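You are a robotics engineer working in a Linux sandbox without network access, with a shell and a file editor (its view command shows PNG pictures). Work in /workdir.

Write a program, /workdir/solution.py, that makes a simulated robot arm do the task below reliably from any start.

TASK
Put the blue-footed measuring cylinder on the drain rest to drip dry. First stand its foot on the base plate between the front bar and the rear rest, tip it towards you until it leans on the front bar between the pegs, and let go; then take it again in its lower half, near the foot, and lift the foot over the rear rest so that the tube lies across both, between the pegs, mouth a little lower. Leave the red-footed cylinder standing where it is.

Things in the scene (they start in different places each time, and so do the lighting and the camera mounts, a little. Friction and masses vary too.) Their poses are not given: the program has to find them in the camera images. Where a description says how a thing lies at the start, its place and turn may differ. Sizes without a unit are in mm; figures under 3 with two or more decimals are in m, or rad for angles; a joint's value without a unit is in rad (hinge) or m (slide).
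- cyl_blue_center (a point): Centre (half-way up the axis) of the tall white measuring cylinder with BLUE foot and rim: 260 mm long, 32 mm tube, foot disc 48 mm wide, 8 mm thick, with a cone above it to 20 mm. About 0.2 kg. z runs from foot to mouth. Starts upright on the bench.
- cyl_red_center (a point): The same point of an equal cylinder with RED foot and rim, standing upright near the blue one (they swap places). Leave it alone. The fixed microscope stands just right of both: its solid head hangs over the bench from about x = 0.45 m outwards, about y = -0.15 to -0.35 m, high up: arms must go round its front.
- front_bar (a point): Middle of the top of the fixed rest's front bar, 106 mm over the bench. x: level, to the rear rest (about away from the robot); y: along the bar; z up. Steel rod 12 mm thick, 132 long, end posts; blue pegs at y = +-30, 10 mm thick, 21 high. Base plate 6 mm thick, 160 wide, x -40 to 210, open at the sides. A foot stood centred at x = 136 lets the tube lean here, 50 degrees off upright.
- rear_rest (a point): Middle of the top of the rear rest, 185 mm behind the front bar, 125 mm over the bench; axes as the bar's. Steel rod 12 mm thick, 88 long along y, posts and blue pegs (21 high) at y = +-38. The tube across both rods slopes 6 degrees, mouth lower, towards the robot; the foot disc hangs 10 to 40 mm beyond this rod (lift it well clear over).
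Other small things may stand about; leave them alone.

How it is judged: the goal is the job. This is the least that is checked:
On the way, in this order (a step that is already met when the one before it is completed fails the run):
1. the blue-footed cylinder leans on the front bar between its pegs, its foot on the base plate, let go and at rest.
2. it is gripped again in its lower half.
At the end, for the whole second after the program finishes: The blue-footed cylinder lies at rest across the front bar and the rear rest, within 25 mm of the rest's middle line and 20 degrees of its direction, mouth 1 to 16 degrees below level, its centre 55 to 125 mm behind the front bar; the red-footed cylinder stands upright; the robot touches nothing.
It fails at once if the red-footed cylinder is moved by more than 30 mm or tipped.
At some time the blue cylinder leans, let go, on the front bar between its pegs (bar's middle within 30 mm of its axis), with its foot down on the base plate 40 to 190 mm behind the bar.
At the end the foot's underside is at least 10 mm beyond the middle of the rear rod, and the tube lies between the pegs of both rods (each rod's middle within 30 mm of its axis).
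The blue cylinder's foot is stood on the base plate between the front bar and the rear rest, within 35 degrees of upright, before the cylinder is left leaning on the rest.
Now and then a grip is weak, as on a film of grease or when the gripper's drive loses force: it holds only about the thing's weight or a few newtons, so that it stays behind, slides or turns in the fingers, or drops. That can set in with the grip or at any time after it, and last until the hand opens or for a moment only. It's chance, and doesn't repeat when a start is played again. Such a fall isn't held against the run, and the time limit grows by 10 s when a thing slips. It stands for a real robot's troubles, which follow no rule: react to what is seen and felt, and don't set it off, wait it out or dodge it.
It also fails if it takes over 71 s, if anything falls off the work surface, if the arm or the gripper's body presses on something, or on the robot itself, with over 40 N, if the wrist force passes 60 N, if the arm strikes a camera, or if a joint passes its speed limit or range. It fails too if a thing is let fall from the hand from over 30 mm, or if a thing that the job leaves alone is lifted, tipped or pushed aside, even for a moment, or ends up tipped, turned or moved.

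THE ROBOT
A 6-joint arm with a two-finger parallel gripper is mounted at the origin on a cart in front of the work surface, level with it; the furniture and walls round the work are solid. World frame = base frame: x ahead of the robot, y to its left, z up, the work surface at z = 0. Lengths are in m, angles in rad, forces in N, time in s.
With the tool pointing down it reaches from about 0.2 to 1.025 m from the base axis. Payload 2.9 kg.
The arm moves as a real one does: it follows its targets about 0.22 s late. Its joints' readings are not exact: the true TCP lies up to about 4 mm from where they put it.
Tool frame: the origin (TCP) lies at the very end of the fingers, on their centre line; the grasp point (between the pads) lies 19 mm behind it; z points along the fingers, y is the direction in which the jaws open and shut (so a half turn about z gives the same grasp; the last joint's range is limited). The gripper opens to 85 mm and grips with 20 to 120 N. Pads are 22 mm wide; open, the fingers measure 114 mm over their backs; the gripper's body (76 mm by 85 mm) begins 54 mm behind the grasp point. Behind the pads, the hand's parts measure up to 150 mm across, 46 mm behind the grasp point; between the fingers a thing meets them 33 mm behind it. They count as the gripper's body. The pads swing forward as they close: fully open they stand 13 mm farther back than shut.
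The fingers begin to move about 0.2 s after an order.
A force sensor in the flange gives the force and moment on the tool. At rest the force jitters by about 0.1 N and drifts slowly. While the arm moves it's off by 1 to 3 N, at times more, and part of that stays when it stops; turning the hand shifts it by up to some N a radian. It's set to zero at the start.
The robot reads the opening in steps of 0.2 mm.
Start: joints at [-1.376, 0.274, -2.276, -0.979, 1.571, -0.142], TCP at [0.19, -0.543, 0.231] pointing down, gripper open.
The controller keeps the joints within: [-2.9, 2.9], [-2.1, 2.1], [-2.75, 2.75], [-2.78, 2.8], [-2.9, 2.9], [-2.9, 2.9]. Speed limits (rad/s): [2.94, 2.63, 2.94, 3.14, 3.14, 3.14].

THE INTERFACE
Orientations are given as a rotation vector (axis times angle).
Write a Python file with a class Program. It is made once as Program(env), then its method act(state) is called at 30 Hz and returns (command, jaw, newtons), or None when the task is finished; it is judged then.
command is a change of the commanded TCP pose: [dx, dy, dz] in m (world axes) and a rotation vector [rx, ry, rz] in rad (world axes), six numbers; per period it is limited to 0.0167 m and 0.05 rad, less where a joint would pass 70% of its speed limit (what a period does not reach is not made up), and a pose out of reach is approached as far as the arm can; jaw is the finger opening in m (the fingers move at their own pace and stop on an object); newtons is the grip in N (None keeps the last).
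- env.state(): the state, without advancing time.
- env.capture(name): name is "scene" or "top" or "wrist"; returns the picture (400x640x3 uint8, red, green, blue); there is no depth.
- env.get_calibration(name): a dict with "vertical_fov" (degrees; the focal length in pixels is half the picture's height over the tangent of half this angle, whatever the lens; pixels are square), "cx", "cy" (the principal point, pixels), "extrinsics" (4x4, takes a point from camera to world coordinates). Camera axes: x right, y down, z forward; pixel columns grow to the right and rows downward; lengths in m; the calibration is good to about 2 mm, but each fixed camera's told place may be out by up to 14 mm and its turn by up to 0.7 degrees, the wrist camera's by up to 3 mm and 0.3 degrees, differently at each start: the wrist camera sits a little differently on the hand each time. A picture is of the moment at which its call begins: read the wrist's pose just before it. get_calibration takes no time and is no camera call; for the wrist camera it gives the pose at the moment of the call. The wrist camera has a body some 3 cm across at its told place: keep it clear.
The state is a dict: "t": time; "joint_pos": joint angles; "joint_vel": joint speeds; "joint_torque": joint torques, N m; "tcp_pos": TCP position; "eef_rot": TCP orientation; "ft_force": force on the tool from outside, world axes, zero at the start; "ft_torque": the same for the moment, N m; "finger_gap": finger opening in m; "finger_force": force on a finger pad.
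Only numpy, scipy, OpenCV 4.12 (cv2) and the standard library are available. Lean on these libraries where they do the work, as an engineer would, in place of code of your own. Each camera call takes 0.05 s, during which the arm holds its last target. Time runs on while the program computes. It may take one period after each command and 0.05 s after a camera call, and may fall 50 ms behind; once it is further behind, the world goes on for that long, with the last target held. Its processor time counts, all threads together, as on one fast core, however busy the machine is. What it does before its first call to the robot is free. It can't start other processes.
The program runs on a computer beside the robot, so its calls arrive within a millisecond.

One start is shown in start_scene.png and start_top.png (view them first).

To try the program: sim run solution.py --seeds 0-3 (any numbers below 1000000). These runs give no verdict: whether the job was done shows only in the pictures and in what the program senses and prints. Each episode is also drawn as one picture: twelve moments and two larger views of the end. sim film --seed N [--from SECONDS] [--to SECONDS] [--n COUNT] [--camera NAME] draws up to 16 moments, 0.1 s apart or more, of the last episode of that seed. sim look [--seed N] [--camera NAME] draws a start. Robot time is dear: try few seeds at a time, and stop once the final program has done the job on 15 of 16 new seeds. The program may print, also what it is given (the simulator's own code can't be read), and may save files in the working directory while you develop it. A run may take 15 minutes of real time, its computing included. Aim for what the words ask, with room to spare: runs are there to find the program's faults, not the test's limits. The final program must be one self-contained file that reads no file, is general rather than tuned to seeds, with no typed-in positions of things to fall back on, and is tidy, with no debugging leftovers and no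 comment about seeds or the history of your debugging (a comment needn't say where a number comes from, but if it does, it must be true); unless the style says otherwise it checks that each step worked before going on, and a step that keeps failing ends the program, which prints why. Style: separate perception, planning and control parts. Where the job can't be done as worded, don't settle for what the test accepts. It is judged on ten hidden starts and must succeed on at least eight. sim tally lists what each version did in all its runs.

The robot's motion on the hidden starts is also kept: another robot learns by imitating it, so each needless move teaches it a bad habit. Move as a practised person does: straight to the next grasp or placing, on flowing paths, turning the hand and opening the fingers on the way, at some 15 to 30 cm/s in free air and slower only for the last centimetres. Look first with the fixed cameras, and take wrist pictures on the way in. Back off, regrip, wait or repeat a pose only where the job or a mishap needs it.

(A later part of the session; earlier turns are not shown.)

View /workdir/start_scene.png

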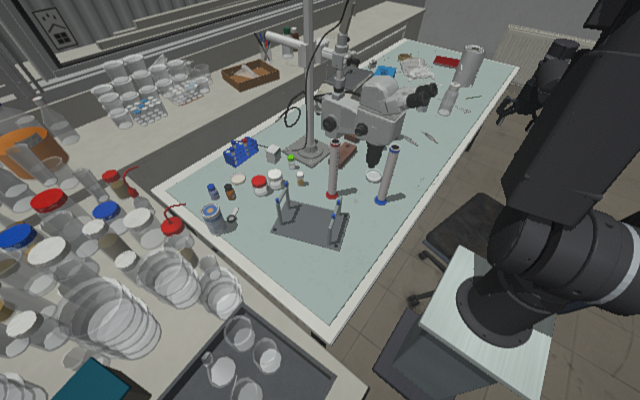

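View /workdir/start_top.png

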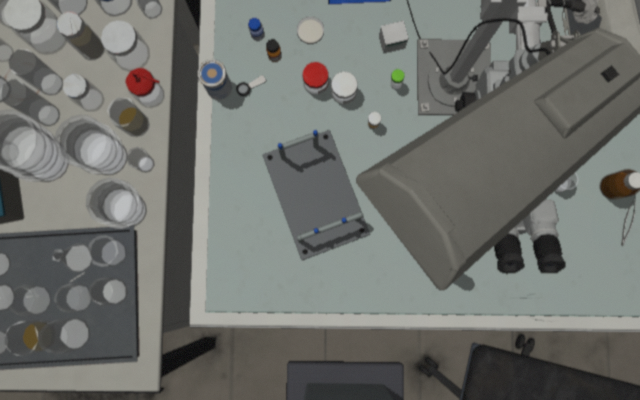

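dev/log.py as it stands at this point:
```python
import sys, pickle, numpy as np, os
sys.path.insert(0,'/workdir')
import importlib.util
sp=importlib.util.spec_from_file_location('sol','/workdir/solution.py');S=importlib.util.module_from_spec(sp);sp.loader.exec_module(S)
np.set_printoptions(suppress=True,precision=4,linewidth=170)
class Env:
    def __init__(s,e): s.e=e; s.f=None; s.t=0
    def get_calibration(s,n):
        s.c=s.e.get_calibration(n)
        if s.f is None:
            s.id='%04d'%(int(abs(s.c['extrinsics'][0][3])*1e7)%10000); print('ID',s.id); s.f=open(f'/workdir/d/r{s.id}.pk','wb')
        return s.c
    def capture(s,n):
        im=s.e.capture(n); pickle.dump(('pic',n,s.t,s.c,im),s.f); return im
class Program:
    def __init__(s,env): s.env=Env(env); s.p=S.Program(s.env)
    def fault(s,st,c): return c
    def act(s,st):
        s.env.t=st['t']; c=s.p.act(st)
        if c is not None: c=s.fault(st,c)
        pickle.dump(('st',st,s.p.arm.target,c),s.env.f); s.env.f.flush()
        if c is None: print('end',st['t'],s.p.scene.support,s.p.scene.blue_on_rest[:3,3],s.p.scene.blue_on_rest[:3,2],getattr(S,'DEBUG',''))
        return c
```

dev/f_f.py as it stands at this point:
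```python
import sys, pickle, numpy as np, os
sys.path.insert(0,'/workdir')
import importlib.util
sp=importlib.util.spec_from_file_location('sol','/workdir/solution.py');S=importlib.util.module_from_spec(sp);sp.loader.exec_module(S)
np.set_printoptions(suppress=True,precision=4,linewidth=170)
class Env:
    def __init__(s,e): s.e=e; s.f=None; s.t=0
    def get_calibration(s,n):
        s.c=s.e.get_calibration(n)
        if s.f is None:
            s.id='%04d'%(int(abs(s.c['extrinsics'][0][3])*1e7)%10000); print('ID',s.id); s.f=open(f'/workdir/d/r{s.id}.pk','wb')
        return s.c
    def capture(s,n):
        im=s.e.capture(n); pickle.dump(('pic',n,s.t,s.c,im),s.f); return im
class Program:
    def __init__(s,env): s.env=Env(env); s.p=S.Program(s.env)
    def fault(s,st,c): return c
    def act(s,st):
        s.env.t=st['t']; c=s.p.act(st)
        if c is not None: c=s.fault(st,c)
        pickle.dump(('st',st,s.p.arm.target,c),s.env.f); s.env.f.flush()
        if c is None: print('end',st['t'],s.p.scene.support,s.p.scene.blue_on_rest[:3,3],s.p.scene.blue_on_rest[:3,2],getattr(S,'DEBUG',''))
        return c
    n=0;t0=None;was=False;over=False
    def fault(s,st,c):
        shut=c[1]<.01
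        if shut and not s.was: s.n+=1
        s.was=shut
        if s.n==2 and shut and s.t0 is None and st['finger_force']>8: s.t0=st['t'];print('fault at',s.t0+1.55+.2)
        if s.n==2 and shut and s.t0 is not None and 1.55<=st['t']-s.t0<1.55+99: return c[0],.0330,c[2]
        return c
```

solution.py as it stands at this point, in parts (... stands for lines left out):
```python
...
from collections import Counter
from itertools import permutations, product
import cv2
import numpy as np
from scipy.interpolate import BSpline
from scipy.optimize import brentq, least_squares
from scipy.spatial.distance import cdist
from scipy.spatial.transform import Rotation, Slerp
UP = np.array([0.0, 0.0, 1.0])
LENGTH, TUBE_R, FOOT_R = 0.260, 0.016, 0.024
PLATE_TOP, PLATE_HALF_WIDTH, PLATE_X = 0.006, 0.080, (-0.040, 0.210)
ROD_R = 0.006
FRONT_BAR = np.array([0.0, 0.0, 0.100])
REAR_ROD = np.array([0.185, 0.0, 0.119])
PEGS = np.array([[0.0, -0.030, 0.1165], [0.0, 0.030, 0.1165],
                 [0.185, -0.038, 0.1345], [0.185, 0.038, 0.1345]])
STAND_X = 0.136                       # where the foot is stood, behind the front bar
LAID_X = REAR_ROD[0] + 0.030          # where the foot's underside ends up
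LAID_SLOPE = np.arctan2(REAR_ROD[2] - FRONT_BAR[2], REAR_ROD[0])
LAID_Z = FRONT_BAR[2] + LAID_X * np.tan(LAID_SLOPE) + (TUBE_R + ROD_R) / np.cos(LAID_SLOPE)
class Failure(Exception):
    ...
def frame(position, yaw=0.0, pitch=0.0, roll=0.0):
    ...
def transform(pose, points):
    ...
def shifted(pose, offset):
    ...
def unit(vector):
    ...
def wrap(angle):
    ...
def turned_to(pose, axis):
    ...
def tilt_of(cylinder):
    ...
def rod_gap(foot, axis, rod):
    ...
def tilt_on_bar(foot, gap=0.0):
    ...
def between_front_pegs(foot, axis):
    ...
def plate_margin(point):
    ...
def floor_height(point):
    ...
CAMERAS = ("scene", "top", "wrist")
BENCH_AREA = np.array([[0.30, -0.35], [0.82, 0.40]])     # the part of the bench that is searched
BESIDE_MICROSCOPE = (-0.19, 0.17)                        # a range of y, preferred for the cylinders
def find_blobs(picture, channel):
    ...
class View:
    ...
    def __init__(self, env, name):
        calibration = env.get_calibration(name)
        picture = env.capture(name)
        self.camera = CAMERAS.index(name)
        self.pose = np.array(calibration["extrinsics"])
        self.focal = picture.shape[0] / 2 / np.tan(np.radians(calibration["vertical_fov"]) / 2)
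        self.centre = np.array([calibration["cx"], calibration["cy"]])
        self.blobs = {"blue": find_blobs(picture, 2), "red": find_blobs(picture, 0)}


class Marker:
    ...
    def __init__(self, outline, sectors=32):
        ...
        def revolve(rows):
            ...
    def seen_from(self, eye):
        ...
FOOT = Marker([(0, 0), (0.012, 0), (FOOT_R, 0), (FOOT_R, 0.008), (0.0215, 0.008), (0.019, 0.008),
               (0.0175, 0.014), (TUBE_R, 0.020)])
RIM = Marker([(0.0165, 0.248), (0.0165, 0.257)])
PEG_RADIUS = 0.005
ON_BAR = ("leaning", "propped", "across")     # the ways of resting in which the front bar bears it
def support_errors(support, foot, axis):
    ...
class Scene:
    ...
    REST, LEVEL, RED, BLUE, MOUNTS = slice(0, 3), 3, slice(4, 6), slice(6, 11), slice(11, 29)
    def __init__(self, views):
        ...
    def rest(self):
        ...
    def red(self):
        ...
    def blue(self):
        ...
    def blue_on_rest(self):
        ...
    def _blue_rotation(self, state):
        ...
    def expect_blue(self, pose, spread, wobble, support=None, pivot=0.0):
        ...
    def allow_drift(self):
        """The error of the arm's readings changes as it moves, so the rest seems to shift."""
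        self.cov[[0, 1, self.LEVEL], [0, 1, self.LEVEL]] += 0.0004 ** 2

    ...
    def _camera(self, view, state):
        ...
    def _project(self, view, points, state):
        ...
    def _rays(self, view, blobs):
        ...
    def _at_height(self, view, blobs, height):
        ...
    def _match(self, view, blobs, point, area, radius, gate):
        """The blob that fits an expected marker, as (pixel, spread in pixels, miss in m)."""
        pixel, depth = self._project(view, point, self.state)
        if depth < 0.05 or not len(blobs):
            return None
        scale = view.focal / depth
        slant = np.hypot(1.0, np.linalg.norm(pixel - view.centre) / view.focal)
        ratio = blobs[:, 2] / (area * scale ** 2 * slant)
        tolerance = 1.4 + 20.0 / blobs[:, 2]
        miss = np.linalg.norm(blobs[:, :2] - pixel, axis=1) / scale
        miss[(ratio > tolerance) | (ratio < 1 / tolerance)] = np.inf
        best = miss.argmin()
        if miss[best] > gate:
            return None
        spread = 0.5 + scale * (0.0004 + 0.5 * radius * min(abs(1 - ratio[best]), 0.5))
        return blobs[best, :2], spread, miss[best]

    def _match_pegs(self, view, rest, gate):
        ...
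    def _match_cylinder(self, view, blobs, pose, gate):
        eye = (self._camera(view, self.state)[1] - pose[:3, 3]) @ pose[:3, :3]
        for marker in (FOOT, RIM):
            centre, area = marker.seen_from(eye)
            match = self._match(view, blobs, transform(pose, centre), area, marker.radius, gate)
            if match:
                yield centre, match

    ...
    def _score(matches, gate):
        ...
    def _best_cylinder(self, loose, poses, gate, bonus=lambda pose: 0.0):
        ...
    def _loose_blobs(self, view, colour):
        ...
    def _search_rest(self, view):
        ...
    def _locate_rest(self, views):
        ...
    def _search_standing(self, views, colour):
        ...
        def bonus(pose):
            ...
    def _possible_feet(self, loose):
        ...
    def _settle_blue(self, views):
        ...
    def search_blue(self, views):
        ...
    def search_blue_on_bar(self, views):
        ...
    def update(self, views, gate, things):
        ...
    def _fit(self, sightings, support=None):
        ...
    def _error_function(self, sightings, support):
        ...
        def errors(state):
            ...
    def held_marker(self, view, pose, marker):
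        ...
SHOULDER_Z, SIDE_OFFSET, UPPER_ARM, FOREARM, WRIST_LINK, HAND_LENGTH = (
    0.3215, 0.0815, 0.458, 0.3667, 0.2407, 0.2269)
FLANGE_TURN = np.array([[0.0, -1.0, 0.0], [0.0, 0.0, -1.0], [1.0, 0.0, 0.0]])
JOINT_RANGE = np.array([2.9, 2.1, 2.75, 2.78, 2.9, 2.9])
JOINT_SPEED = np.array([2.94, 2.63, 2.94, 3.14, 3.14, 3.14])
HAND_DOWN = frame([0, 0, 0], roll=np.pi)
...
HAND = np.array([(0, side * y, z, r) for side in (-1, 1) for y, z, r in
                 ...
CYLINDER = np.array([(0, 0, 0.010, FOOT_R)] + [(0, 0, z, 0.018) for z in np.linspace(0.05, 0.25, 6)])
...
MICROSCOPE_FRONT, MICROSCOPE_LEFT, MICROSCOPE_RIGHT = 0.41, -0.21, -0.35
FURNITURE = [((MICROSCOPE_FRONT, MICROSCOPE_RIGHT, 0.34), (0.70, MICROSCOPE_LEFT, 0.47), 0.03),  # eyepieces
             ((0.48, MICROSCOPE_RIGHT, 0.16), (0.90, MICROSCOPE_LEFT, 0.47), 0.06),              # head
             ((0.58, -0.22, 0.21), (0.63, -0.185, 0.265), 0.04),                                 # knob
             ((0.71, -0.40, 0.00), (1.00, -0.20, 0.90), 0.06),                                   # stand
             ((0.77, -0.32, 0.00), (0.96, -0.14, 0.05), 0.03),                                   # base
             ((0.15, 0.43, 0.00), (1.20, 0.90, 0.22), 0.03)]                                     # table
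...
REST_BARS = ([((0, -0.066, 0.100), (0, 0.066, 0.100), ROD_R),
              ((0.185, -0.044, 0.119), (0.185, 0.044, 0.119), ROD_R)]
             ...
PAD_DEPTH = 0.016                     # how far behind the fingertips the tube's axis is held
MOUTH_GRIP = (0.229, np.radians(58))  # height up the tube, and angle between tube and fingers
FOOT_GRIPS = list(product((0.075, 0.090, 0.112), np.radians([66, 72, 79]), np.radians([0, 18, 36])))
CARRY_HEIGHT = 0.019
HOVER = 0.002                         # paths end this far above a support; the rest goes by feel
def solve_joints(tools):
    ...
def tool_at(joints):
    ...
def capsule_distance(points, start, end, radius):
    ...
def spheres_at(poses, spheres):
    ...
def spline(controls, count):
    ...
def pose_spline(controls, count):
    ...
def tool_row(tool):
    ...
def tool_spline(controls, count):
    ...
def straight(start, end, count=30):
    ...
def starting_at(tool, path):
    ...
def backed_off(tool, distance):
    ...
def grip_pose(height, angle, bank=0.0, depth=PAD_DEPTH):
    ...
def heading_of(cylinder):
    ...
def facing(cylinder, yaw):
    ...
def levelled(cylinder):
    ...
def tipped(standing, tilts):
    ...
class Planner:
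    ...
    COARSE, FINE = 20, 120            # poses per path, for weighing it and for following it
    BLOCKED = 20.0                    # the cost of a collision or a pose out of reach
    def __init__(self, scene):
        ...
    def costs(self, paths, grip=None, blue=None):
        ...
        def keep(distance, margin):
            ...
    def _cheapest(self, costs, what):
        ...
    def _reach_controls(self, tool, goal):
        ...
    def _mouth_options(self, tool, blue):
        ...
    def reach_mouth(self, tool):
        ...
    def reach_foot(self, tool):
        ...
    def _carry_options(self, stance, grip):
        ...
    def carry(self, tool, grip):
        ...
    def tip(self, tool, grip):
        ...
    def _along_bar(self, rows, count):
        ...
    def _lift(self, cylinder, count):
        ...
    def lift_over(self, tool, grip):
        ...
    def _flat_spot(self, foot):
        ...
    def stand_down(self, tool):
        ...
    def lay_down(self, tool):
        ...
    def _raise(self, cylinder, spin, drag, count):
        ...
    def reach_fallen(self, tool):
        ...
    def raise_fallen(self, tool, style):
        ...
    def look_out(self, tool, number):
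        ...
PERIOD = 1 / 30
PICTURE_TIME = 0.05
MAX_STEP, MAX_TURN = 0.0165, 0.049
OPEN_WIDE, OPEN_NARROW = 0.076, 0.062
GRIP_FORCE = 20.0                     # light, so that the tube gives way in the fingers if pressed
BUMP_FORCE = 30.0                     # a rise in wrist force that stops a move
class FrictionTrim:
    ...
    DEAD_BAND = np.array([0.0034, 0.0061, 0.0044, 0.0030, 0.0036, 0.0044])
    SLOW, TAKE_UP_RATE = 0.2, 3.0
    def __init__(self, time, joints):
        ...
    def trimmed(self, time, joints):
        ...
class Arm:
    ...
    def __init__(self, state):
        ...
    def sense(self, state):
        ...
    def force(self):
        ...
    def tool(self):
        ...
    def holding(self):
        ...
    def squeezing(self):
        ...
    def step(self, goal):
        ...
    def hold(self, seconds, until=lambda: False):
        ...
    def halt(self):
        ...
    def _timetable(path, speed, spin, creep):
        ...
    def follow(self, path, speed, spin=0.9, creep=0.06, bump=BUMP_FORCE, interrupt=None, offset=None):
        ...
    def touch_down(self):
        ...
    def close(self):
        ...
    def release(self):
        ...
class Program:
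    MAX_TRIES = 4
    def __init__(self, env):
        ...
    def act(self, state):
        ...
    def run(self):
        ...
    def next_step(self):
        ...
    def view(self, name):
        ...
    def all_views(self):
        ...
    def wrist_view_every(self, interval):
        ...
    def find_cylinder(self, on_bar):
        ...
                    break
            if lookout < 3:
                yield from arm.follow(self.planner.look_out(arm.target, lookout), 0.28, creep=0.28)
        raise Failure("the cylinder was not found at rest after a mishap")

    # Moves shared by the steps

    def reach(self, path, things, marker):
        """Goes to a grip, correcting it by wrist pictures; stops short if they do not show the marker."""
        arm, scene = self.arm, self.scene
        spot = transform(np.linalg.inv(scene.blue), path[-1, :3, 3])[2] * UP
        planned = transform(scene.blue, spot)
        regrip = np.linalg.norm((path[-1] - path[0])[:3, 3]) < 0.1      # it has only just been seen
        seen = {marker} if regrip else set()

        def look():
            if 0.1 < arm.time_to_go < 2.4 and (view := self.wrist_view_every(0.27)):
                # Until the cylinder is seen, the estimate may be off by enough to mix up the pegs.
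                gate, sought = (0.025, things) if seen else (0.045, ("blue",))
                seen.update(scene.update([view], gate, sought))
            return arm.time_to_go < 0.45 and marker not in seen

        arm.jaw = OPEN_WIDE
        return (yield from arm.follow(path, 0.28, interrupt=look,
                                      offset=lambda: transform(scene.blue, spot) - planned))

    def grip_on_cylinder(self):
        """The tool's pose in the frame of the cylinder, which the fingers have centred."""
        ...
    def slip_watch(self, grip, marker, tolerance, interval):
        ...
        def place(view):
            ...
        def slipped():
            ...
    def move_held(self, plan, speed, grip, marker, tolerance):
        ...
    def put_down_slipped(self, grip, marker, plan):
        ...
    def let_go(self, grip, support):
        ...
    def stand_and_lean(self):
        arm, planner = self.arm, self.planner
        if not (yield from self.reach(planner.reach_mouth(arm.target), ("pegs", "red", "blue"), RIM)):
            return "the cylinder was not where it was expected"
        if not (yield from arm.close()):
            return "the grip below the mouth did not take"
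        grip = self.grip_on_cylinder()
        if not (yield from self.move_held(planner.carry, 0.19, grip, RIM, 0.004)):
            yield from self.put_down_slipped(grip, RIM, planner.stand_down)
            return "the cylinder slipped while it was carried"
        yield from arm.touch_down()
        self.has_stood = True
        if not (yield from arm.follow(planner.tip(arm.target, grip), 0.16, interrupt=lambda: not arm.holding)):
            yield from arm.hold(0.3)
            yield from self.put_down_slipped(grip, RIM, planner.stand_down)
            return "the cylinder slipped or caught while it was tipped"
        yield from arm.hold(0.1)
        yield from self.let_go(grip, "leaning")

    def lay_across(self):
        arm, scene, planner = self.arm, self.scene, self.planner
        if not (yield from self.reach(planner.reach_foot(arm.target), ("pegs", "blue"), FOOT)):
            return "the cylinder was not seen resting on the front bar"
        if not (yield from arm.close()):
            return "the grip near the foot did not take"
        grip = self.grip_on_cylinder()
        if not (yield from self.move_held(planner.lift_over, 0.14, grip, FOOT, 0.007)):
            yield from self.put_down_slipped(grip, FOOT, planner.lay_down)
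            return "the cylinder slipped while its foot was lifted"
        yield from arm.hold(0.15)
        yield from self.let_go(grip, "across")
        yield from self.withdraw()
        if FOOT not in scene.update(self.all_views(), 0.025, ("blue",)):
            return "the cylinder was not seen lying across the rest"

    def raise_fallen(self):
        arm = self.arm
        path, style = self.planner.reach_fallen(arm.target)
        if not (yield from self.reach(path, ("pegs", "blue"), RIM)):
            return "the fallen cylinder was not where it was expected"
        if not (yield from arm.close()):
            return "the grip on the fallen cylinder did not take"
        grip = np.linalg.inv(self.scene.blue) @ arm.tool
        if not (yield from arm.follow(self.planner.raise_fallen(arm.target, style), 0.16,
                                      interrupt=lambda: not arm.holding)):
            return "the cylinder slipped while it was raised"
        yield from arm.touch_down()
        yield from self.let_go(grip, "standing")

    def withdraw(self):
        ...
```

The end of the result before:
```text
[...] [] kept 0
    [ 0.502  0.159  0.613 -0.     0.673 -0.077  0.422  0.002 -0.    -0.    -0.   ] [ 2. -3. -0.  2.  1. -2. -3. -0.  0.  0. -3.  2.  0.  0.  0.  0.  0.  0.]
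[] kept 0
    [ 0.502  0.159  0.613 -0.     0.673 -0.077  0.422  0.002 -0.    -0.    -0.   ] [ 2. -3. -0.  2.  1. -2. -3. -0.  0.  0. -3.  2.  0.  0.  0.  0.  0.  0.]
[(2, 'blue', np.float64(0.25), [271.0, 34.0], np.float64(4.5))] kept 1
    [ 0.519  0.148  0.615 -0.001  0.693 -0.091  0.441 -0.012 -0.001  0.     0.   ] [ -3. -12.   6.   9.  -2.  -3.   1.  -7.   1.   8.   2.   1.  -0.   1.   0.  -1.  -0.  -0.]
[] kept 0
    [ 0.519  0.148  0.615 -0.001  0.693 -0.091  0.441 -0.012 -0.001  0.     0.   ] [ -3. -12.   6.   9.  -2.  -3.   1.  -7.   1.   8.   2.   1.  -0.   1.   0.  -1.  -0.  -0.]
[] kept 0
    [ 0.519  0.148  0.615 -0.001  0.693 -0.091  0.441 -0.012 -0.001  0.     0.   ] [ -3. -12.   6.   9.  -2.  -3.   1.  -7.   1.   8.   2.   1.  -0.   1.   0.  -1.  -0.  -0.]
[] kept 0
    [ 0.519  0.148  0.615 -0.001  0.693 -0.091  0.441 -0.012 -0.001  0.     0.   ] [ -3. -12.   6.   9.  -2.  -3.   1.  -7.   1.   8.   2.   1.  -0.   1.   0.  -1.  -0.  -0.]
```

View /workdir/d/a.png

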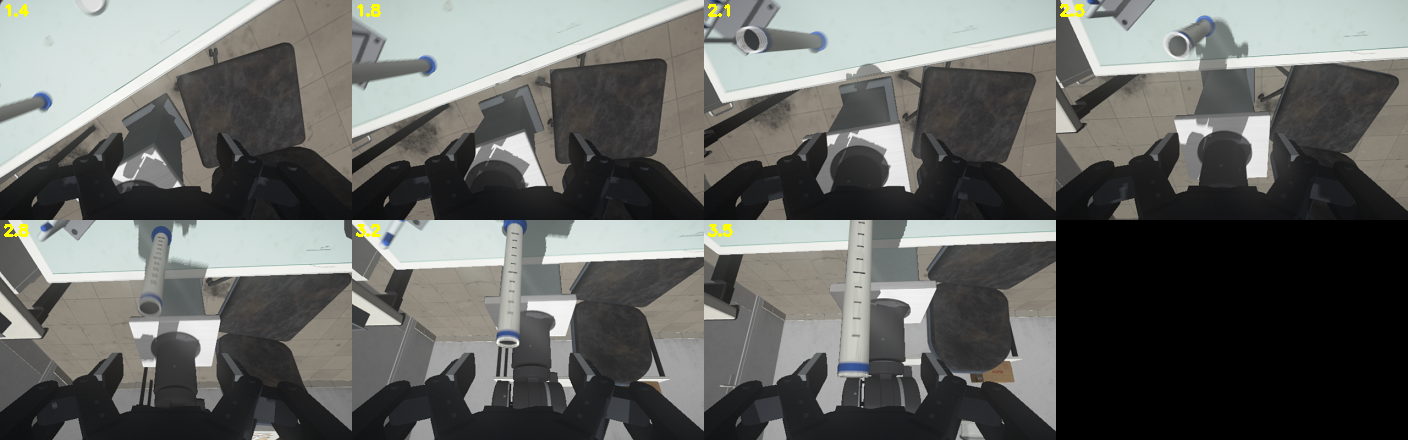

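```bash
cd /workdir && cat > dev/qb.py <<'E'
from dev.replay import *
import sys
st,p=load(sys.argv[1]);e=REnv(p);sc=S.Scene([S.View(e,'scene'),S.View(e,'top')]);L=[]
for q in p[:9]:
    v=S.View(REnv([q]),q[0]);eye=sc._camera(v,sc.state)[1]-sc.blue[:3,3]
    for m in (S.FOOT,S.RIM):
        c,a=m.seen_from(eye);px,d=sc._project(v,S.transform(sc.blue,c),sc.state);A=a*(v.focal/d)**2*np.hypot(1,np.linalg.norm(px-v.centre)/v.focal)
        b=v.blobs['blue'];b=b[np.hypot(*(b[:,:2]-px).T)<45]
        print(q[0],round(q[1],1),'FR'[m is S.RIM],px.round(),round(A),round(v.focal/d/1e3,2),b.round().tolist())
        x,y=np.clip(px.astype(int),50,(590,350));L.append(cv2.resize(q[3][y-50:y+50,x-50:x+50],None,fx=2,fy=2))
sv('d/a.png',grid(L,6))
E
python3 -m dev.qb 4039
```

View /workdir/d/a.png

```text
scene 0.0 F [360. 235.] 83 0.29 [[316.0, 229.0, 13.0], [360.0, 236.0, 67.0]]
scene 0.0 R [369. 189.] 26 0.36 [[369.0, 189.0, 11.0]]
top 0.0 F [345. 272.] 157 0.47 [[345.0, 272.0, 126.0]]
top 0.0 R [350. 268.] 7 0.56 [[345.0, 272.0, 126.0]]
wrist 1.4 F [ 87. 176.] 559 0.68 [[81.0, 181.0, 347.0]]
wrist 1.4 R [-132.  249.] 751 1.35 []
wrist 1.8 F [148. 113.] 508 0.69 [[141.0, 116.0, 300.0]]
wrist 1.8 R [-14. 133.] 543 1.37 []
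wrist 2.1 F [219.  73.] 455 0.71 [[213.0, 72.0, 186.0]]
wrist 2.1 R [129.  72.] 308 1.41 [[105.0, 94.0, 13.0]]
wrist 2.5 F [282.  42.] 435 0.75 [[271.0, 34.0, 177.0], [277.0, 63.0, 22.0]]
wrist 2.5 R [253.  72.] 138 1.46 [[271.0, 34.0, 177.0], [234.0, 63.0, 48.0], [277.0, 63.0, 22.0]]
wrist 2.8 F [299.  24.] 622 0.8 [[295.0, 23.0, 522.0]]
wrist 2.8 R [286. 144.] 327 1.38 [[286.0, 142.0, 44.0]]
wrist 3.2 F [302.   2.] 957 0.93 []
wrist 3.2 R [295. 209.] 474 1.36 [[284.0, 207.0, 310.0]]
wrist 3.5 F [296. -51.] 1951 1.28 []
wrist 3.5 R [288. 268.] 962 1.84 [[271.0, 267.0, 779.0]]
```

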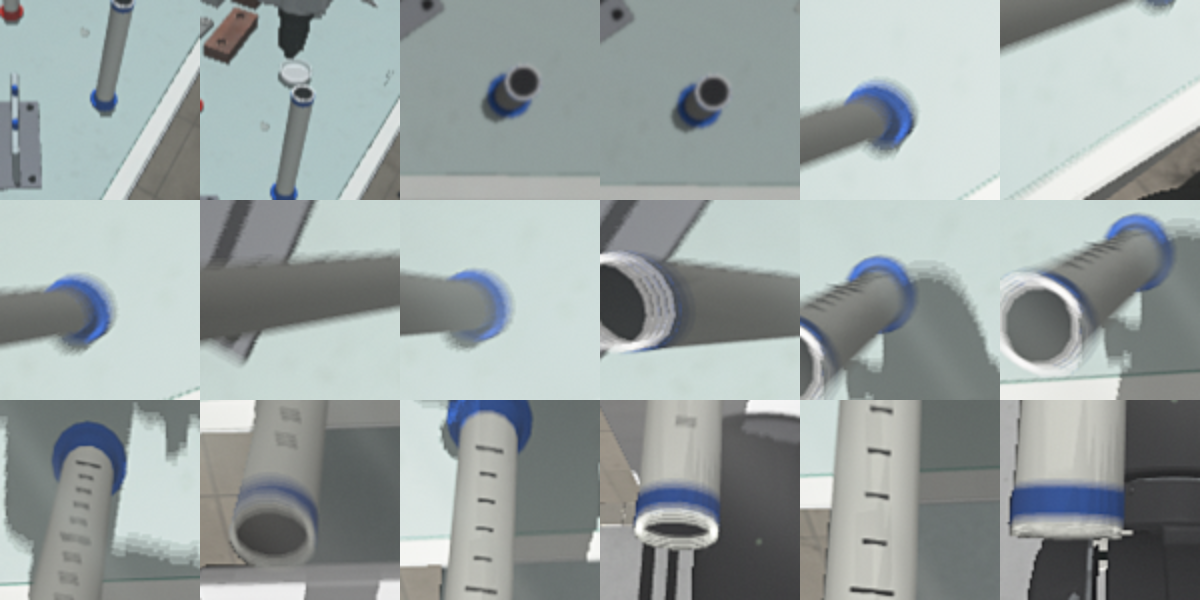

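```bash
cd /workdir && cp solution.py dev/solution_v3.py && python3 - <<'E'
s=open('solution.py').read()
def rep(a,b):
    global s
    assert s.count(a)==1,a
    s=s.replace(a,b)
rep('''        self.camera = CAMERAS.index(name)
''','''        self.camera = CAMERAS.index(name)
        self.shrinkage = 0.55 if name == "wrist" else 1.0      # of a blob's area, by motion blur
''')
rep("(ratio < 1 / tolerance)","(ratio < view.shrinkage / tolerance)")
rep('''        for marker in (FOOT, RIM):
            centre, area = marker.seen_from(eye)
            match = self._match(view, blobs, transform(pose, centre), area, marker.radius, gate)
''','''        centres, areas = zip(FOOT.seen_from(eye), RIM.seen_from(eye))
        points = transform(pose, centres)
        nearer = cdist(self._project(view, points, self.state)[0], blobs[:, :2]).argmin(0)
        for end, (marker, centre) in enumerate(zip((FOOT, RIM), centres)):
            match = self._match(view, blobs[nearer == end], points[end], areas[end], marker.radius, gate)
''')
rep('''so the rest seems to shift."""
        self.cov[[0, 1, self.LEVEL], [0, 1, self.LEVEL]] += 0.0004 ** 2
''','''so things seem to shift."""
        drifting = [0, 1, self.LEVEL, self.BLUE.start, self.BLUE.start + 1]
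        self.cov[drifting, drifting] += np.square([0.0004] * 3 + [0.0015] * 2)
''')
a=s.index("        regrip = np.linalg.norm((path[-1]");b=s.index("        arm.jaw = OPEN_WIDE")
s=s[:a]+'''        regrip = np.linalg.norm((path[-1] - path[0])[:3, 3]) < 0.1      # it has only just been seen
        seen_at = dict.fromkeys([marker] if regrip else [], 0.0)        # time to go at the last sighting

        def look():
            if 0.1 < arm.time_to_go < 2.4 and (view := self.wrist_view_every(0.27)):
                seen_at.update(dict.fromkeys(scene.update([view], 0.040, ("blue",)), arm.time_to_go))
                if seen_at:           # before that, the estimate may be off by enough to mix up the pegs
                    scene.update([view], 0.025, others)
            return arm.time_to_go < 0.35 and seen_at.get(marker, np.inf) > 1.2

'''+s[b:]
rep("def reach(self, path, things, marker):","def reach(self, path, marker, others):")
rep('planner.reach_mouth(arm.target), ("pegs", "red", "blue"), RIM)','planner.reach_mouth(arm.target), RIM, ("pegs", "red"))')
rep('planner.reach_foot(arm.target), ("pegs", "blue"), FOOT)','planner.reach_foot(arm.target), FOOT, ("pegs",))')
rep('self.reach(path, ("pegs", "blue"), RIM)','self.reach(path, RIM, ("pegs",))')
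open('solution.py','w').write(s)
E
cat > dev/cal3.py <<'E'
from dev.replay import *
import glob,sys,copy,importlib
M=importlib.import_module(sys.argv[1]);K=int(sys.argv[2]);BL=float(sys.argv[3]);rng=np.random.default_rng(0)
def run(mod,V,W):
    sc=mod.Scene(V);seen=set();late=False
    for v in W:
        sc.allow_drift()
        if v.carry: sc.update([v],.025,('pegs',));continue
        if mod is S:
            n=sc.update([v],.04,('blue',));seen|=n
            if seen: sc.update([v],.025,('pegs','red'))
        else: n=sc.update([v],.025,('pegs','red','blue')) if seen else sc.update([v],.045,('blue',));seen|=n
        late|=v.togo<1.2 and mod.RIM in n;b=sc.state[6:8].copy()
    return sc,np.r_[sc.state[[0,1,4,5]],b],late
def blur(im,n):
    n=int(n)
    if n<2: return im
    k=np.zeros((2*n+1,)*2,np.float32);a=rng.uniform(0,3.14);d=np.array([np.cos(a),np.sin(a)])*n/2
    cv2.line(k,tuple((n-d).round().astype(int).tolist()),tuple((n+d).round().astype(int).tolist()),1);return (cv2.filter2D(im,-1,k/k.sum())*.9+22).astype(np.uint8)
E=[];bad=0
for f in sorted(glob.glob('d/r*.pk')):
    st,p=load(f[3:7]);tg=next((s['t'] for s,_,c in st if c and c[1]<.01),st[-1][0]['t'])
    if tg<1: continue
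    Q=[q for q in p[2:] if q[1]<tg+3 and q[0]=='wrist'];T=np.array([s['t'] for s,_,_ in st]);X=np.array([s['tcp_pos'] for s,_,_ in st]);sp=np.linalg.norm(np.gradient(X,T,axis=0),axis=1)
    def views(mod,bl):
        W=[mod.View(REnv([(*q[:3],blur(q[3],bl*np.interp(q[1],T,sp)/.28))]),'wrist') for q in Q]
        for v,q in zip(W,Q): v.carry=q[1]>tg;v.togo=tg-q[1]
        return W
    e=REnv(p);V=[S.View(e,'scene'),S.View(e,'top')];ref,r,_=run(S,V,views(S,0))
    for k in range(K):
        V2=[]
        for v in V:
            ro,eye=ref._camera(v,ref.state);w=copy.copy(v);w.pose=np.eye(4);u=rng.uniform(-1,1,6)
            w.pose[:3,:3]=R.from_rotvec(u[3:]*.0122).as_matrix()@ro;w.pose[:3,3]=eye+u[:3]*.014;V2.append(w)
        sc,x,late=run(M,V2,views(M,0 if '4039' in f else BL*rng.uniform(.3,1)));d=np.abs(x-r)*1e3;E.append([d[:2].max(),d[2:4].max(),d[4:].max()])
        if not late or d[4:].max()>5 or (d[:2].max()>8 and '4039' not in f): bad+=1;M is S and print(f,late,d.round())
print(sys.argv[1:],'bad',bad,len(E),'rest,red,blue',np.percentile(E,[50,90,99,100],axis=0).T.round(1).tolist())
E
export OMP_NUM_THREADS=1 OPENBLAS_NUM_THREADS=1; python3 -m dev.qa 4039 | tail -22 | sed 's/np.float64//g' | cut -c1-170; python3 -m dev.cal3 solution 15 0 > d/c1.txt & python3 -m dev.cal3 solution 15 16 > d/c2.txt & python3 -m dev.cal3 dev.solution_v3 15 16 > d/c3.txt & python3 -m dev.marg | head -3; wait; cat d/c[123].txt
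```

```text
[] kept 0
    [ 0.502  0.166  0.613  0.     0.673 -0.069  0.422  0.011  0.    -0.    -0.   ] [-1. -0. -2.  0. -1. -2. -6. -0.  1.  0. -6.  3.  0. -0.  0.  0.  1.  0.]
[(2, 'blue', (0.01), [213.0, 72.0], (5.0))] kept 1
    [ 0.502  0.166  0.613  0.     0.673 -0.069  0.423  0.011  0.    -0.    -0.   ] [-1. -0. -2.  0. -1. -2. -6. -0.  1.  0. -6.  3.  0. -0.  0.  0.  1.  0.]
[] kept 0
    [ 0.502  0.166  0.613  0.     0.673 -0.069  0.423  0.011  0.    -0.    -0.   ] [-1. -0. -2.  0. -1. -2. -6. -0.  1.  0. -6.  3.  0. -0.  0.  0.  1.  0.]
[(2, 'blue', (0.01), [271.0, 34.0], (5.3)), (2, 'blue', (0.25), [234.0, 63.0], (7.1))] kept 2
    [ 0.504  0.167  0.613 -0.     0.676 -0.067  0.427  0.013 -0.    -0.     0.   ] [-2. -0. -2.  0. -2. -2. -6. -1.  1.  1. -7.  3.  0.  0.  0.  0. -0.  1.]
[] kept 0
    [ 0.504  0.167  0.613 -0.     0.676 -0.067  0.427  0.013 -0.    -0.     0.   ] [-2. -0. -2.  0. -2. -2. -6. -1.  1.  1. -7.  3.  0.  0.  0.  0. -0.  1.]
[(2, 'blue', (0.01), [295.0, 23.0], (2.4))] kept 1
    [ 0.504  0.166  0.613  0.     0.675 -0.069  0.425  0.01   0.    -0.     0.   ] [-2. -1. -2.  1. -2. -2. -6. -1.  1.  1. -6.  3.  0. -0.  0.  0. -0.  0.]
[(2, 'pegs', (0.12), [82.0, 13.0], (1.9))] kept 1
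    [ 0.506  0.165  0.613 -0.     0.677 -0.07   0.425  0.01   0.    -0.     0.   ] [-2. -2. -1.  1. -2. -1. -5. -2.  1.  2. -6.  3.  0.  0.  0.  0. -0.  0.]
[(2, 'blue', (0.25), [284.0, 207.0], (5.1))] kept 1
    [ 0.506  0.165  0.613 -0.     0.677 -0.07   0.425  0.01  -0.    -0.     0.   ] [-2. -2. -1.  1. -2. -1. -5. -2.  1.  2. -6.  3.  0.  0.  0.  0. -0. -0.]
[(2, 'pegs', (0.12), [64.0, 35.0], (1.9))] kept 1
    [ 0.505  0.164  0.614  0.     0.676 -0.071  0.425  0.01   0.    -0.     0.   ] [-2. -2. -1.  1. -1. -1. -5. -2.  1.  1. -6.  3. -0.  0.  0. -0.  0. -0.]
[(2, 'blue', (0.25), [271.0, 267.0], (4.5))] kept 1
    [ 0.505  0.164  0.614  0.     0.676 -0.071  0.425  0.011  0.    -0.     0.   ] [-2. -2. -1.  1. -1. -1. -5. -2.  1.  1. -6.  3. -0.  0.  0. -0. -0. -0.]
[] kept 0
    [ 0.505  0.164  0.614  0.     0.676 -0.071  0.425  0.011  0.    -0.     0.   ] [-2. -2. -1.  1. -1. -1. -5. -2.  1.  1. -6.  3. -0.  0.  0. -0. -0. -0.]
(np.float64(0.5), np.float64(2.7), [0.63, -0.09], [0.51, 0.1], 'd/s/5955.pk')
(np.float64(1.4), np.float64(3.6), [0.7, -0.09], [0.56, 0.09], 'd/s/6807.pk')
(np.float64(1.5), np.float64(3.7), [0.67, -0.09], [0.64, -0.05], 'd/r2309.pk')
['solution', '15', '0'] bad 0 300 rest,red,blue [[0.7, 2.4, 4.5, 7.6], [0.8, 2.4, 4.2, 5.0], [0.6, 1.1, 2.0, 2.3]]
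d/r4982.pk True [2. 1. 6. 0. 6. 0.]
d/r6656.pk True [0. 1. 3. 0. 1. 6.]
['solution', '15', '16'] bad 2 300 rest,red,blue [[0.9, 2.4, 4.9, 6.4], [1.1, 2.9, 5.5, 6.5], [0.9, 2.2, 4.6, 5.9]]
['dev.solution_v3', '15', '16'] bad 62 300 rest,red,blue [[1.1, 3.5, 17.9, 32.6], [1.6, 5.0, 22.7, 36.6], [1.7, 9.2, 23.5, 37.9]]
```

```bash
cd /workdir && python3 -m pyflakes solution.py; sim run dev/log.py --seeds 405 | grep -v drawn; sim run dev/f_t.py --seeds 5| grep -v drawn; sim run dev/f_f.py --seeds 13 | grep -v drawn; python3 - <<'E'
from dev.u import *
st=load('4039')[0];tg=next(s['t'] for s,_,c in st if c and c[1]<.01);trace('4039',tg,tg+.7,3)
E
```

```text
seed 405: ran (16.85 s, 0.05 s of it while the program computed)
  peaks (forces smoothed over 0.04 s; joint_speed as a share of its limit): {'wrist_N': 32.01, 'joint_speed': 0.46}
  printed:
    ID 4039
    end 15.4 across [0.2143 0.0005 0.1442] [-0.9947 -0.0026 -0.1025] 
1 run
seed 5: ran (35.58 s, 0.31 s of it while the program computed)
  peaks (forces smoothed over 0.04 s; joint_speed as a share of its limit): {'wrist_N': 32.11, 'joint_speed': 0.46}
  printed:
    ID 4584
    fault at 5.8833
    At 6.7 s the cylinder slipped while it was carried; looking at the cylinder again.
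    At 23.0 s the cylinder slipped while it was carried; looking at the cylinder again.
    end 34.125 across [0.2158 0.0005 0.1444] [-0.9947 -0.0026 -0.1029] 
1 run
seed 13: stopped at 19.10 s: the force at the wrist passed 60 N (19.1 s, 0.79 s of it while the program computed)
  peaks (forces smoothed over 0.04 s; joint_speed as a share of its limit): {'wrist_N': 60.18, 'joint_speed': 0.46}
  printed:
    ID 3611
    fault at 13.7917
    At 14.2 s the cylinder slipped while its foot was lifted; looking at the cylinder again.
    At 18.8 s the fallen cylinder was not where it was expected; looking at the cylinder again.
1 run
3.80 [419.9  10.  227.8] [-9.1  2.2 -7.5] F [-0.1 -2.  -1. ] M [-0.01 -0.56 -0.06] 76.0 0.0
3.90 [414.8  10.4 224.4] [-3.9  1.8 -4.1] F [-0.2 -2.1 -0.5] M [ 0.   -0.58 -0.04] 76.0 0.0
4.00 [412.2  10.7 222.5] [-1.3  1.5 -2.2] F [ 0.2 -1.3 -0.2] M [-0.02 -0.58 -0.04] 76.0 0.0
4.10 [411.8  10.7 221.8] [-0.9  1.5 -1.5] F [ 0.5 -2.4  0.2] M [-0.   -0.58 -0.06] 63.3 0.0
4.20 [411.8  10.7 221.6] [-0.9  1.5 -1.3] F [ 0.8 -1.8  0.4] M [ 0.   -0.57 -0.06] 48.4 0.0
4.30 [411.5  10.8 221.4] [-0.7  1.4 -1.1] F [ 0.7 -1.2  0.9] M [ 0.11 -0.52 -0.2 ] 32.9 0.4
4.45 [411.4  10.8 221.4] [-0.4  1.4  1.1] F [ 0.7 -1.2  8.9] M [ 0.35  0.61 -0.27] 31.2 23.3
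```

```bash
cd /workdir && tail -9 dev/f_f.py; cp $(sim film --seed 13 --from 13.5 --to 19.1 --n 16 --camera scene | awk '{print $2}') pics/cur.png; python3 - <<'E' | cut -c1-150
from dev.replay import *
trace('3611',13.6,14.6,2);trace('3611',17.6,19.2,1)
sheet('3611',13.4,19.2,c=4,k=.55)
o=S.Program.next_step
def ns(s):
    r=o(s);print(round(s.arm.time,1),r and r.__name__,s.scene.support,s.scene.blue_on_rest[:3,3],s.scene.blue_on_rest[:3,2]);return r
S.Program.next_step=ns
replay('3611')
E
```

View /workdir/pics/cur.png

View /workdir/d/a.png

```text
        return c
    n=0;t0=None;was=False;over=False
    def fault(s,st,c):
        shut=c[1]<.01
        if shut and not s.was: s.n+=1
        s.was=shut
        if s.n==2 and shut and s.t0 is None and st['finger_force']>8: s.t0=st['t'];print('fault at',s.t0+1.55+.2)
        if s.n==2 and shut and s.t0 is not None and 1.55<=st['t']-s.t0<1.55+99: return c[0],.0330,c[2]
        return c
13.62 [567.2 232.4 119. ] [24.3 11.1 16.7] F [ 0.6 -2.2 -3.2] M [0.03 0.54 0.04] 31.2 23.0
13.69 [571.5 234.6 121. ] [28.4 12.8 16.2] F [-0.2 -1.6 -2.4] M [0.03 0.65 0.04] 31.2 23.0
13.76 [578.4 237.4 124.8] [29.2 13.4 12.9] F [ 1.  -2.2 -2.5] M [0.02 0.62 0.05] 31.2 23.0
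13.82 [586.7 240.5 129.8] [27.1 13.1  7.6] F [ 0.8 -2.6 -3.2] M [0.01 0.64 0.04] 31.2 23.0
13.89 [594.4 243.8 133. ] [19.3  9.8  4.4] F [ 0.1 -2.3 -0.1] M [-0.02  0.42  0.02] 32.9 0.0
13.96 [601.6 247.4 134. ] [12.2  6.2  3.4] F [ 0.8 -1.9 -0.8] M [-0.    0.44  0.05] 32.9 0.0
14.03 [607.3 250.3 136.6] [6.5 3.3 0.9] F [ 1.2 -2.3 -0.6] M [-0.01  0.38  0.05] 32.9 0.0
14.09 [611.  252.3 139. ] [ 2.8  1.3 -1.5] F [ 0.3 -1.8 -0.4] M [-0.01  0.38  0.05] 32.9 0.0
14.16 [612.8 253.7 140.4] [ 1.  -0.1 -3. ] F [ 1.4 -1.7 -0.8] M [-0.03  0.37  0.06] 32.9 0.0
14.22 [613.5 254.4 140.7] [ 0.2 -0.8 -3.3] F [ 0.6 -2.4 -0.7] M [-0.03  0.41  0.07] 32.9 0.0
14.29 [613.8 254.4 140.4] [-0.1 -0.8 -2.9] F [ 1.2 -2.9 -1.3] M [-0.02  0.41  0.06] 32.9 0.0
14.36 [614.  254.5 140.1] [-0.2 -0.9 -2.6] F [ 1.3 -2.2 -1.2] M [-0.01  0.41  0.06] 32.9 0.0
14.43 [614.1 254.6 140. ] [-0.4 -1.  -2.5] F [ 1.2 -2.3 -1.2] M [-0.02  0.4   0.05] 41.4 0.0
14.49 [614.2 254.7 140. ] [-0.4 -1.1 -2.5] F [ 1.2 -1.5 -1.3] M [-0.01  0.4   0.05] 51.2 0.0
14.56 [614.3 254.7 139.9] [-0.5 -1.1 -2.5] F [ 1.1 -1.5 -1.3] M [0.01 0.38 0.06] 60.8 0.0
17.62 [713.3 243.7 330.3] [55.8 -2.8 -6.3] F [ 2.8 -2.2  1.4] M [ 0.   -0.04  0.05] 76.0 0.0
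17.66 [720.5 243.  330.2] [56.2 -2.8 -9.9] F [ 1.6 -0.3  1.3] M [ 0.01 -0.03  0.06] 76.0 0.0
17.69 [726.9 242.1 329. ] [ 57.4  -2.5 -13.4] F [ 1.4 -0.6  1.2] M [0.01 0.   0.04] 76.0 0.0
17.73 [733.2 240.9 327.1] [ 58.5  -2.  -17.1] F [ 2.1 -2.2 -0.1] M [0.   0.01 0.09] 76.0 0.0
17.76 [740.2 240.1 324.9] [ 58.2  -1.7 -21.5] F [ 1.3 -2.8  0.1] M [0.   0.03 0.05] 76.0 0.0
17.79 [748.1 239.6 323. ] [ 56.1  -1.6 -26.8] F [ 1.1 -3.  -0.2] M [ 0.   -0.02  0.06] 76.0 0.0
17.82 [756.9 239.  321. ] [ 52.3  -1.4 -32.8] F [-1.1 -2.1  1.1] M [ 0.   -0.04  0.05] 76.0 0.0
17.86 [765.9 238.4 318.6] [ 51.7  -1.5 -52.1] F [ 1.7 -1.7  2. ] M [-0.   -0.06  0.02] 76.0 0.0
17.94 [786.8 236.7 308.9] [ 32.6  -0.  -51.6] F [ 1.7 -1.8  0.6] M [-0.01 -0.13  0.04] 76.0 0.0
17.98 [793.8 236.  303.7] [ 26.9   0.6 -55.6] F [ 2.9 -1.2  1.9] M [-0.02 -0.16  0.02] 76.0 0.0
18.01 [799.6 235.3 297.9] [ 21.8   1.2 -59.2] F [ 2.5 -1.6  1.8] M [-0.01 -0.17  0.06] 76.0 0.0
18.04 [804.5 234.7 291.4] [ 16.9   1.8 -62.1] F [ 3.  -1.6  2.5] M [-0.01 -0.12  0.01] 76.0 0.0
18.07 [808.8 234.2 284. ] [ 12.2   2.2 -64. ] F [ 2.7 -2.3  2.4] M [-0.02 -0.16  0.04] 76.0 0.0
18.11 [812.6 233.8 275.6] [  7.7   2.7 -65. ] F [ 4.  -1.5  1.6] M [ 0.   -0.14  0.05] 76.0 0.0
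18.14 [815.7 233.4 266.4] [  3.8   3.2 -65. ] F [ 3.2 -2.7  1.5] M [-0.02 -0.17  0.05] 76.0 0.0
18.18 [817.8 232.9 256.3] [  0.9   3.7 -64.2] F [ 3.3 -2.8  2.3] M [-0.   -0.21  0.04] 76.0 0.0
18.21 [818.4 232.4 245.3] [ -2.1   4.8 -76.3] F [ 3.2 -1.9  0.2] M [-0.03 -0.21  0.03] 76.0 0.0
18.29 [818.9 231.8 220.1] [ -3.6   5.6 -60.4] F [ 2.3 -0.7 -0.7] M [-0.03 -0.2   0.02] 76.0 0.0
18.32 [819.4 231.9 211.9] [ -5.3   5.7 -61.4] F [ 2.4 -1.   0.1] M [-0.03 -0.17  0.03] 76.0 0.0
18.36 [819.6 232.2 204.2] [ -6.6   5.6 -63. ] F [ 2.7 -1.2  0.1] M [-0.04 -0.18  0.05] 76.0 0.0
18.39 [819.7 232.6 196.6] [ -7.9   5.4 -64.6] F [ 2.4 -0.1  1.6] M [-0.   -0.16  0.02] 76.0 0.0
18.43 [819.5 232.8 188.4] [ -9.    5.5 -65.6] F [ 4.2 -1.   0.7] M [-0.02 -0.17  0.03] 76.0 0.0
18.46 [818.8 232.9 179.5] [ -9.7   5.6 -65.7] F [ 3.7 -1.1  0.7] M [-0.   -0.15  0.06] 76.0 0.0
18.49 [817.8 233.  169.9] [ -9.9   5.7 -64.5] F [ 3.1 -2.4  0.6] M [-0.02 -0.15  0.02] 76.0 0.0
18.52 [816.4 233.  159.9] [ -9.8   6.  -61.9] F [ 2.9 -1.5 -0.6] M [-0.01 -0.17  0.03] 76.0 0.0
18.56 [815.  233.  149.8] [-11.3   6.8 -67.5] F [ 2.  -2.4 -0.2] M [-0.02 -0.17  0.02] 76.0 0.0
18.64 [811.2 232.9 125.3] [ -8.5   7.1 -48.2] F [ 3.6 -2.2  1.3] M [-0.05 -0.18  0.03] 76.0 0.0
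18.68 [809.5 233.  116.4] [ -7.8   7.2 -44. ] F [ 3.  -2.9 -0.1] M [-0.03 -0.16  0.05] 76.0 0.0
18.71 [808.  233.3 108.4] [ -7.2   7.2 -40.3] F [ 2.3 -1.3 -1. ] M [-0.04 -0.18  0.03] 76.0 0.0
18.74 [806.9 233.7 101.1] [ -6.9   7.  -36.8] F [ 2.3 -2.2  0.6] M [-0.02 -0.18  0.06] 76.0 0.0
18.77 [805.9 234.1  94.2] [ -6.7   6.8 -33.3] F [ 2.1 -1.5  0.6] M [-0.02 -0.18  0.02] 76.0 0.0
18.81 [804.7 234.4  87.6] [ -6.3   6.6 -29.8] F [ 3.1 -2.1  1.7] M [-0.01 -0.17  0.03] 76.0 0.0
18.84 [803.5 234.7  81.3] [ -5.1   6.3 -23.5] F [ 2.4 -2.3  1.1] M [-0.03 -0.14  0.05] 76.0 0.1
18.88 [802.2 235.   75.4] [ -3.8   6.  -17.6] F [ 3.2 -2.2  0.1] M [-0.05 -0.15  0.05] 76.0 0.2
18.91 [800.9 235.3  70. ] [ -2.5   5.7 -12.1] F [ 2.4 -2.6 -0.3] M [-0.07 -0.15  0.05] 76.0 0.3
18.94 [799.8 235.7  65.2] [-1.4  5.3 -7.4] F [ 3.3 -2.4 -0.2] M [-0.05 -0.18  0.07] 76.0 0.2
18.98 [798.7 236.3  61.2] [-0.3  4.8 -3.4] F [ 1.7 -3.2 -0.8] M [-0.06 -0.17  0.06] 76.0 0.2
19.01 [798.7 236.8  58.9] [-0.3  4.2 -1.1] F [ -4.4 -19.2  51.2] M [0.66 2.33 0.94] 76.0 26.5
19.04 [800.  237.3  58.6] [-1.6  3.7 -0.8] F [-10.2 -20.2  55.9] M [0.8  3.33 1.34] 76.0 29.4
19.07 [801.1 237.6  59.2] [-2.7  3.5 -1.4] F [-11.7 -19.3  56.4] M [0.75 3.49 1.37] 72.7 29.9
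0.1 stand_and_lean standing [ 0.1286 -0.1812  0.    ] [-0.0001 -0.0001  1.    ]
10.0 lay_across leaning [ 0.1274 -0.0001  0.0266] [-0.774  -0.0002  0.6332]
At 14.2 s the cylinder slipped while its foot was lifted; looking at the cylinder again.
15.5 raise_fallen None [ 0.1571 -0.0036  0.0235] [ 0.8177 -0.5538  0.1569]
At 18.8 s the fallen cylinder was not where it was expected; looking at the cylinder again.
```

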